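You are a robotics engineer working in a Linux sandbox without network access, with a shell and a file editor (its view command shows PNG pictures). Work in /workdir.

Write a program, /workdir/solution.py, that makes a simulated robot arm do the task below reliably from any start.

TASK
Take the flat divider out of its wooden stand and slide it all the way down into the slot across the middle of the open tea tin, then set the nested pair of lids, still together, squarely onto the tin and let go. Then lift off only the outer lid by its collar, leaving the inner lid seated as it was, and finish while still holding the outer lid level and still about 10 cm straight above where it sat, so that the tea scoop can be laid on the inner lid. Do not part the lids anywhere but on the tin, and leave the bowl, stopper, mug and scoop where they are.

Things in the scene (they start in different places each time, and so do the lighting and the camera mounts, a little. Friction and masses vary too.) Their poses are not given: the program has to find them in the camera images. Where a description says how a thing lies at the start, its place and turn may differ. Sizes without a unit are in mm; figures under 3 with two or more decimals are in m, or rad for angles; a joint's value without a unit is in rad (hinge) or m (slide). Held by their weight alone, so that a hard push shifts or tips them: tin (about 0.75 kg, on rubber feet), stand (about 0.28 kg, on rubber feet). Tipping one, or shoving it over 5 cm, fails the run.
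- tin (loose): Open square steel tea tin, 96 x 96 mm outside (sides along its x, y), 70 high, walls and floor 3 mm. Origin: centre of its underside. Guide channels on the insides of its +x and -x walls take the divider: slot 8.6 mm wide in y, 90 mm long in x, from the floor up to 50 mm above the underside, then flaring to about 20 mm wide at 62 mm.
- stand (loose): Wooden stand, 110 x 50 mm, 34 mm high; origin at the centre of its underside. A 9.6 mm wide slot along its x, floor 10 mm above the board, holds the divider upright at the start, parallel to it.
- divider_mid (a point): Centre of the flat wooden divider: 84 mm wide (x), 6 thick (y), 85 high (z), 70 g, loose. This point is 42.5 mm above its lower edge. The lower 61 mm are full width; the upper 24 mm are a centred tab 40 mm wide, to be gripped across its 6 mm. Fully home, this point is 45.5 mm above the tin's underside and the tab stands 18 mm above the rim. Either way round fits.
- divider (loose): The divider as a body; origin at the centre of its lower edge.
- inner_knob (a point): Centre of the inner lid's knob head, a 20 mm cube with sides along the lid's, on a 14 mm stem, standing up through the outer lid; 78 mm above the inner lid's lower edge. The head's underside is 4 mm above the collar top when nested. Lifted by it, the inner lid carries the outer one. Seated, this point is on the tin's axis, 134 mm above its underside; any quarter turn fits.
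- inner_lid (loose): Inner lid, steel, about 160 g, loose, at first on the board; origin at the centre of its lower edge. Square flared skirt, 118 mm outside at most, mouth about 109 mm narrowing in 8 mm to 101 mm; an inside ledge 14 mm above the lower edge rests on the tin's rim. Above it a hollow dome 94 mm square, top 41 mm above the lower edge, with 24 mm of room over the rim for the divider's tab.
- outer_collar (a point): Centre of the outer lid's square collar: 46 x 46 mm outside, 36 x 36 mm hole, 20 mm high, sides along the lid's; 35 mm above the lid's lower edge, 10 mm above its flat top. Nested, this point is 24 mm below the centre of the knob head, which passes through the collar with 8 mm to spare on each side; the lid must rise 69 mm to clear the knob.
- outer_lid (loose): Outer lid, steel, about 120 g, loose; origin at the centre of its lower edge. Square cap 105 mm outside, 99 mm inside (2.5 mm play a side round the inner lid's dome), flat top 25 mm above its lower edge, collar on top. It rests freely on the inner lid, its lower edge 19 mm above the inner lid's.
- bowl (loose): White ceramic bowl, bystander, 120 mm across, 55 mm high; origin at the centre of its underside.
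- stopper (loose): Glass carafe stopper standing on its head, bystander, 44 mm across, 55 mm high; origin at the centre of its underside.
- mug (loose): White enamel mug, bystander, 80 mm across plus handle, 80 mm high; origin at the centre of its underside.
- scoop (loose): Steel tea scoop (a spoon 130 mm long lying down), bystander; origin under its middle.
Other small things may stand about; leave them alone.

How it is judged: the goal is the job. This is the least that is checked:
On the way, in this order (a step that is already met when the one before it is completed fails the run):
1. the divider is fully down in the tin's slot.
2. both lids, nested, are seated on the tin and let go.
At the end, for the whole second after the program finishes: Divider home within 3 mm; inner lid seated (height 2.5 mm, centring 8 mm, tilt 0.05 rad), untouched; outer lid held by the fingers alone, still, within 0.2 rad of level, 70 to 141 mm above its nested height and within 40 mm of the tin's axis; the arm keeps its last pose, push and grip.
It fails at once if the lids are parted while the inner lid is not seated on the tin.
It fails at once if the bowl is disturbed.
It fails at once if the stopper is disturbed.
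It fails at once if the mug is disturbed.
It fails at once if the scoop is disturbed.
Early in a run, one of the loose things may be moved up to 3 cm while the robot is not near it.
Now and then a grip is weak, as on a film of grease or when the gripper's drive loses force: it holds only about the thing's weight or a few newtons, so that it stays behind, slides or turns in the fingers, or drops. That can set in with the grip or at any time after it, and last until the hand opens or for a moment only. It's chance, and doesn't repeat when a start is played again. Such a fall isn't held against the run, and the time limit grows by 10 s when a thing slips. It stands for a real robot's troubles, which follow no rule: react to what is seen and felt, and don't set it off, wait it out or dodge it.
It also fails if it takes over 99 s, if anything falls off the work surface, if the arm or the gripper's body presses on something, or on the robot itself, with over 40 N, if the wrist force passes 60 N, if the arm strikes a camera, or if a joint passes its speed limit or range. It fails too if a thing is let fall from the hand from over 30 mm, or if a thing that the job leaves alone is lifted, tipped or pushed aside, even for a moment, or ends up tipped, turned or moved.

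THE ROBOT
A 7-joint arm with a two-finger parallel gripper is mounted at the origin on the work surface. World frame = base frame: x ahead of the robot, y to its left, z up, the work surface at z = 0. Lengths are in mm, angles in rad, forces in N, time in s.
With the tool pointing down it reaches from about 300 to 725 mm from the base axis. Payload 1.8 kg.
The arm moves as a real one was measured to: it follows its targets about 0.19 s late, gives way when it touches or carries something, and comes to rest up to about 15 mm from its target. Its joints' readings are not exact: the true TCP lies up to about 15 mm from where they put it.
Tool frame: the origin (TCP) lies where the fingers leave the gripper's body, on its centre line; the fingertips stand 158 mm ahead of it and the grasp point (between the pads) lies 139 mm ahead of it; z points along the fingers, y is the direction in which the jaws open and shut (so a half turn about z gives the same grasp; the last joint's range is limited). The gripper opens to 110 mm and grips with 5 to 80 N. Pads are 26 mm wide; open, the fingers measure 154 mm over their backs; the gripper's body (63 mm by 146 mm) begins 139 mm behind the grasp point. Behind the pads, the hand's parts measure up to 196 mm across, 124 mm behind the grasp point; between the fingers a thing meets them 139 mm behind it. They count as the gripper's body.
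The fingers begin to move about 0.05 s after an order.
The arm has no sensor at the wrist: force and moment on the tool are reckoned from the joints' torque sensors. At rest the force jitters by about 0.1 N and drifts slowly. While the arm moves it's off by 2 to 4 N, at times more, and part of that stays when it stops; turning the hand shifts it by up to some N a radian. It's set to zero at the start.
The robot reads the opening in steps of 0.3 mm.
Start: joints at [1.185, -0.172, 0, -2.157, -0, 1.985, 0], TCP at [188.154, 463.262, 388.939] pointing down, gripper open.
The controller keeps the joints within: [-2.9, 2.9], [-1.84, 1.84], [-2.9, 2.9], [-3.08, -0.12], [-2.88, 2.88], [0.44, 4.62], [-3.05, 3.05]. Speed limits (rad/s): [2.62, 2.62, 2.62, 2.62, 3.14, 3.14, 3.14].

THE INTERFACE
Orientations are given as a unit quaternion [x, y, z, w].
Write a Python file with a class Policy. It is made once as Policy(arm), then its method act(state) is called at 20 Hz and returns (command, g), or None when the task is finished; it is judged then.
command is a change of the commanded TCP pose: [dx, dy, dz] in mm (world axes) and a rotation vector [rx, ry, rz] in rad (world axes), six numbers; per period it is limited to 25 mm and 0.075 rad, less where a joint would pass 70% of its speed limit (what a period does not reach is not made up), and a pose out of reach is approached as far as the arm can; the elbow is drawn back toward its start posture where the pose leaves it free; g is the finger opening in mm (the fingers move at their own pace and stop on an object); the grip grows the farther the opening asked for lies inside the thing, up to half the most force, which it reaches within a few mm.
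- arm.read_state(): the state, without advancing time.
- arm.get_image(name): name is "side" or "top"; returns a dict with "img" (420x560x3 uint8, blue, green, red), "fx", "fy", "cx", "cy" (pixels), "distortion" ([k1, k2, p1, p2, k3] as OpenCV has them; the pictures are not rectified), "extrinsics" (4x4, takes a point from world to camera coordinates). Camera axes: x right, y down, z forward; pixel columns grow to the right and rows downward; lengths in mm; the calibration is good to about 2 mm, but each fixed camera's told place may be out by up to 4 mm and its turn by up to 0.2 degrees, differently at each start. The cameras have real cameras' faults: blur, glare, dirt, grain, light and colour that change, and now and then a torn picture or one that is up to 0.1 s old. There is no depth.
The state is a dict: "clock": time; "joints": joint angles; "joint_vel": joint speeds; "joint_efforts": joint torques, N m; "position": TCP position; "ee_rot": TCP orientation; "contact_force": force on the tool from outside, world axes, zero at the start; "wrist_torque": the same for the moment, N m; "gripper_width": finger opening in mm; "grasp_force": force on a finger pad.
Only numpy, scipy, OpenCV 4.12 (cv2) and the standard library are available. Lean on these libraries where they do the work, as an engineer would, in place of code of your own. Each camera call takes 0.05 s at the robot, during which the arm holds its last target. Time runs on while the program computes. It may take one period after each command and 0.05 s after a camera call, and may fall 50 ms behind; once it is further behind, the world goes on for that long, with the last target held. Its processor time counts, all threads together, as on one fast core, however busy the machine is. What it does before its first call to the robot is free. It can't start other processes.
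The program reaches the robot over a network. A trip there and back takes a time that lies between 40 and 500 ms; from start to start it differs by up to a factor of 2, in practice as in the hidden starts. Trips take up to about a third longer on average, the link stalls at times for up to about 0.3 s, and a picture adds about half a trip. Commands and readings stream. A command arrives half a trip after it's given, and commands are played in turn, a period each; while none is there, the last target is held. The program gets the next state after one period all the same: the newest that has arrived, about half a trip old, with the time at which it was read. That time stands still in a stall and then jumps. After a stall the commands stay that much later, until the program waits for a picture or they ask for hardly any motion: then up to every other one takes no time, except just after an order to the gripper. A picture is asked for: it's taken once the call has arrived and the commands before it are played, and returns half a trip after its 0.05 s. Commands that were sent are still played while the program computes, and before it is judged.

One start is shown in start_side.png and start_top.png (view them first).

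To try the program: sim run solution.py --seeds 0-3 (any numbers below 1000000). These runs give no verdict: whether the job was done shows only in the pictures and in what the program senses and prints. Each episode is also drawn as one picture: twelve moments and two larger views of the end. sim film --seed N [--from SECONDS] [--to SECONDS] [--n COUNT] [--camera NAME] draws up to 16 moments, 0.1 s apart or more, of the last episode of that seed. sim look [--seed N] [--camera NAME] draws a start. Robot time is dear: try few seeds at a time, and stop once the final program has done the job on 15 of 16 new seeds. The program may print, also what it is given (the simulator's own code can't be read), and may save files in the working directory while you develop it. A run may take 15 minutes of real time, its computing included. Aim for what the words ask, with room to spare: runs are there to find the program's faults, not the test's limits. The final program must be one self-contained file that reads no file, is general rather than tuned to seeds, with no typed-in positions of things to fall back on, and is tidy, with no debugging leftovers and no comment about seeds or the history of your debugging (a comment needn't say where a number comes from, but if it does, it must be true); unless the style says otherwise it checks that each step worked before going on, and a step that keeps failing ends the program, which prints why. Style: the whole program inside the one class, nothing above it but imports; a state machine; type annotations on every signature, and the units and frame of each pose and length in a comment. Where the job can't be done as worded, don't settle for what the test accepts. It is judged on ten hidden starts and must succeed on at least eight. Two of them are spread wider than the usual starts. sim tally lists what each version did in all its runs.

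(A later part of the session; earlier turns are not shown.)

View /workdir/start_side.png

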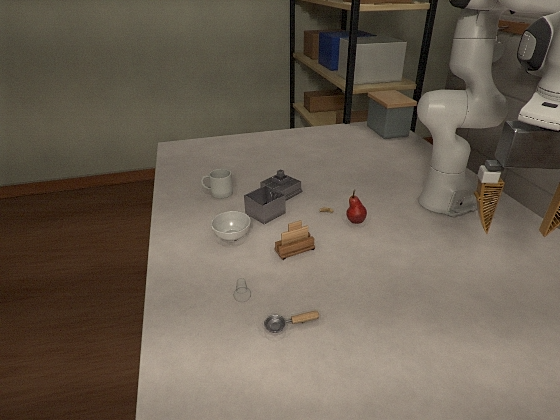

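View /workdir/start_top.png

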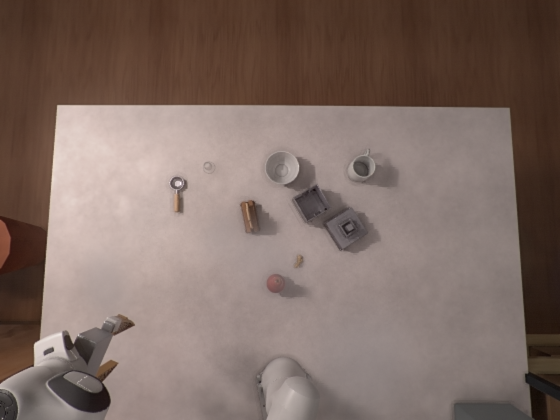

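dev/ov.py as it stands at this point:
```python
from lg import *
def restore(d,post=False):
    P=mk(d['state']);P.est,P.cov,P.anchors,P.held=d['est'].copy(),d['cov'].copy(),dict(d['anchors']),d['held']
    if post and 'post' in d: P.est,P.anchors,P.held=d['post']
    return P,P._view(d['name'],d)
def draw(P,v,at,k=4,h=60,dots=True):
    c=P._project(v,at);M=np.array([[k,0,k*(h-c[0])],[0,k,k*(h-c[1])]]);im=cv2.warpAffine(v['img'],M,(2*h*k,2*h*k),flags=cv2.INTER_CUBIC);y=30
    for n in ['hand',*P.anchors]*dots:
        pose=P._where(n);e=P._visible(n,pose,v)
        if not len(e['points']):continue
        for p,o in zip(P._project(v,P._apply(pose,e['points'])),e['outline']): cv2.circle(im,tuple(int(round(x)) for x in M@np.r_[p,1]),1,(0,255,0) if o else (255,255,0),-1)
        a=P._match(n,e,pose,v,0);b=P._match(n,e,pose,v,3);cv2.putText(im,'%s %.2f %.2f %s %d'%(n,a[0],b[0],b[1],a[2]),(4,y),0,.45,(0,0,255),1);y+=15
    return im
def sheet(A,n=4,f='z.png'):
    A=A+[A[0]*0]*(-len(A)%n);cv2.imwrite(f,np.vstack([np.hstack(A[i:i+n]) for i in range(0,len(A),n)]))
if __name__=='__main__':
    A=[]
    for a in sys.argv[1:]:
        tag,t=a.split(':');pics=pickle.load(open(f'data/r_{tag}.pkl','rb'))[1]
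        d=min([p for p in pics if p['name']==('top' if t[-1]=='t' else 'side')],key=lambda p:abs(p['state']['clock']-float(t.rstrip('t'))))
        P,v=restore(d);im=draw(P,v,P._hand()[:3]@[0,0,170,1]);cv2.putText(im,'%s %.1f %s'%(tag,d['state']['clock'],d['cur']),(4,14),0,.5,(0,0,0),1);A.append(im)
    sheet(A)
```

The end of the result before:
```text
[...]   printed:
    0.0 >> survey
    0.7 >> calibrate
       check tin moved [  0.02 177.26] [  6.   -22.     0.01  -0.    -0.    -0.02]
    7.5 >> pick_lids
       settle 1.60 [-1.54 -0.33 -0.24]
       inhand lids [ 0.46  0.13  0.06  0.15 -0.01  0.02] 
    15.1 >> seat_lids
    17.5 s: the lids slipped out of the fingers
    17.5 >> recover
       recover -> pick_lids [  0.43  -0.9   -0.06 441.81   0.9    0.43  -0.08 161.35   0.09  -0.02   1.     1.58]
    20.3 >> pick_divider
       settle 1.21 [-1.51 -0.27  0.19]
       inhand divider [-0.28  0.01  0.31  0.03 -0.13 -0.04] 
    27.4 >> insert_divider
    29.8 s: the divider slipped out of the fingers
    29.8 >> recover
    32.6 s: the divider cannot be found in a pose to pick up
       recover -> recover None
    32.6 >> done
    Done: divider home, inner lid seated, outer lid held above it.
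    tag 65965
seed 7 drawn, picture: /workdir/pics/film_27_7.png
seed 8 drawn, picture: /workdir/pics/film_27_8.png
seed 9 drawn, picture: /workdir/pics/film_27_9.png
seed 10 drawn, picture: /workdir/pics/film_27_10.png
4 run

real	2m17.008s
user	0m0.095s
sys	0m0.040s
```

```bash
cd /workdir; cat > dev/ov2.py <<'E'
from ov import *
A=[]
for tag in sys.argv[1:]:
    pics=pickle.load(open(f'data/r_{tag}.pkl','rb'))[1]
    for d in [p for p in pics if p['cur']=='recover'][:4]:
        P,v=restore(d);A.append(draw(P,v,np.array([520,0,30.]),k=2,h=120,dots=False))
sheet(A)
E
python3 dev/ov2.py 50343 88513 46983 65965
```

View /workdir/z.png

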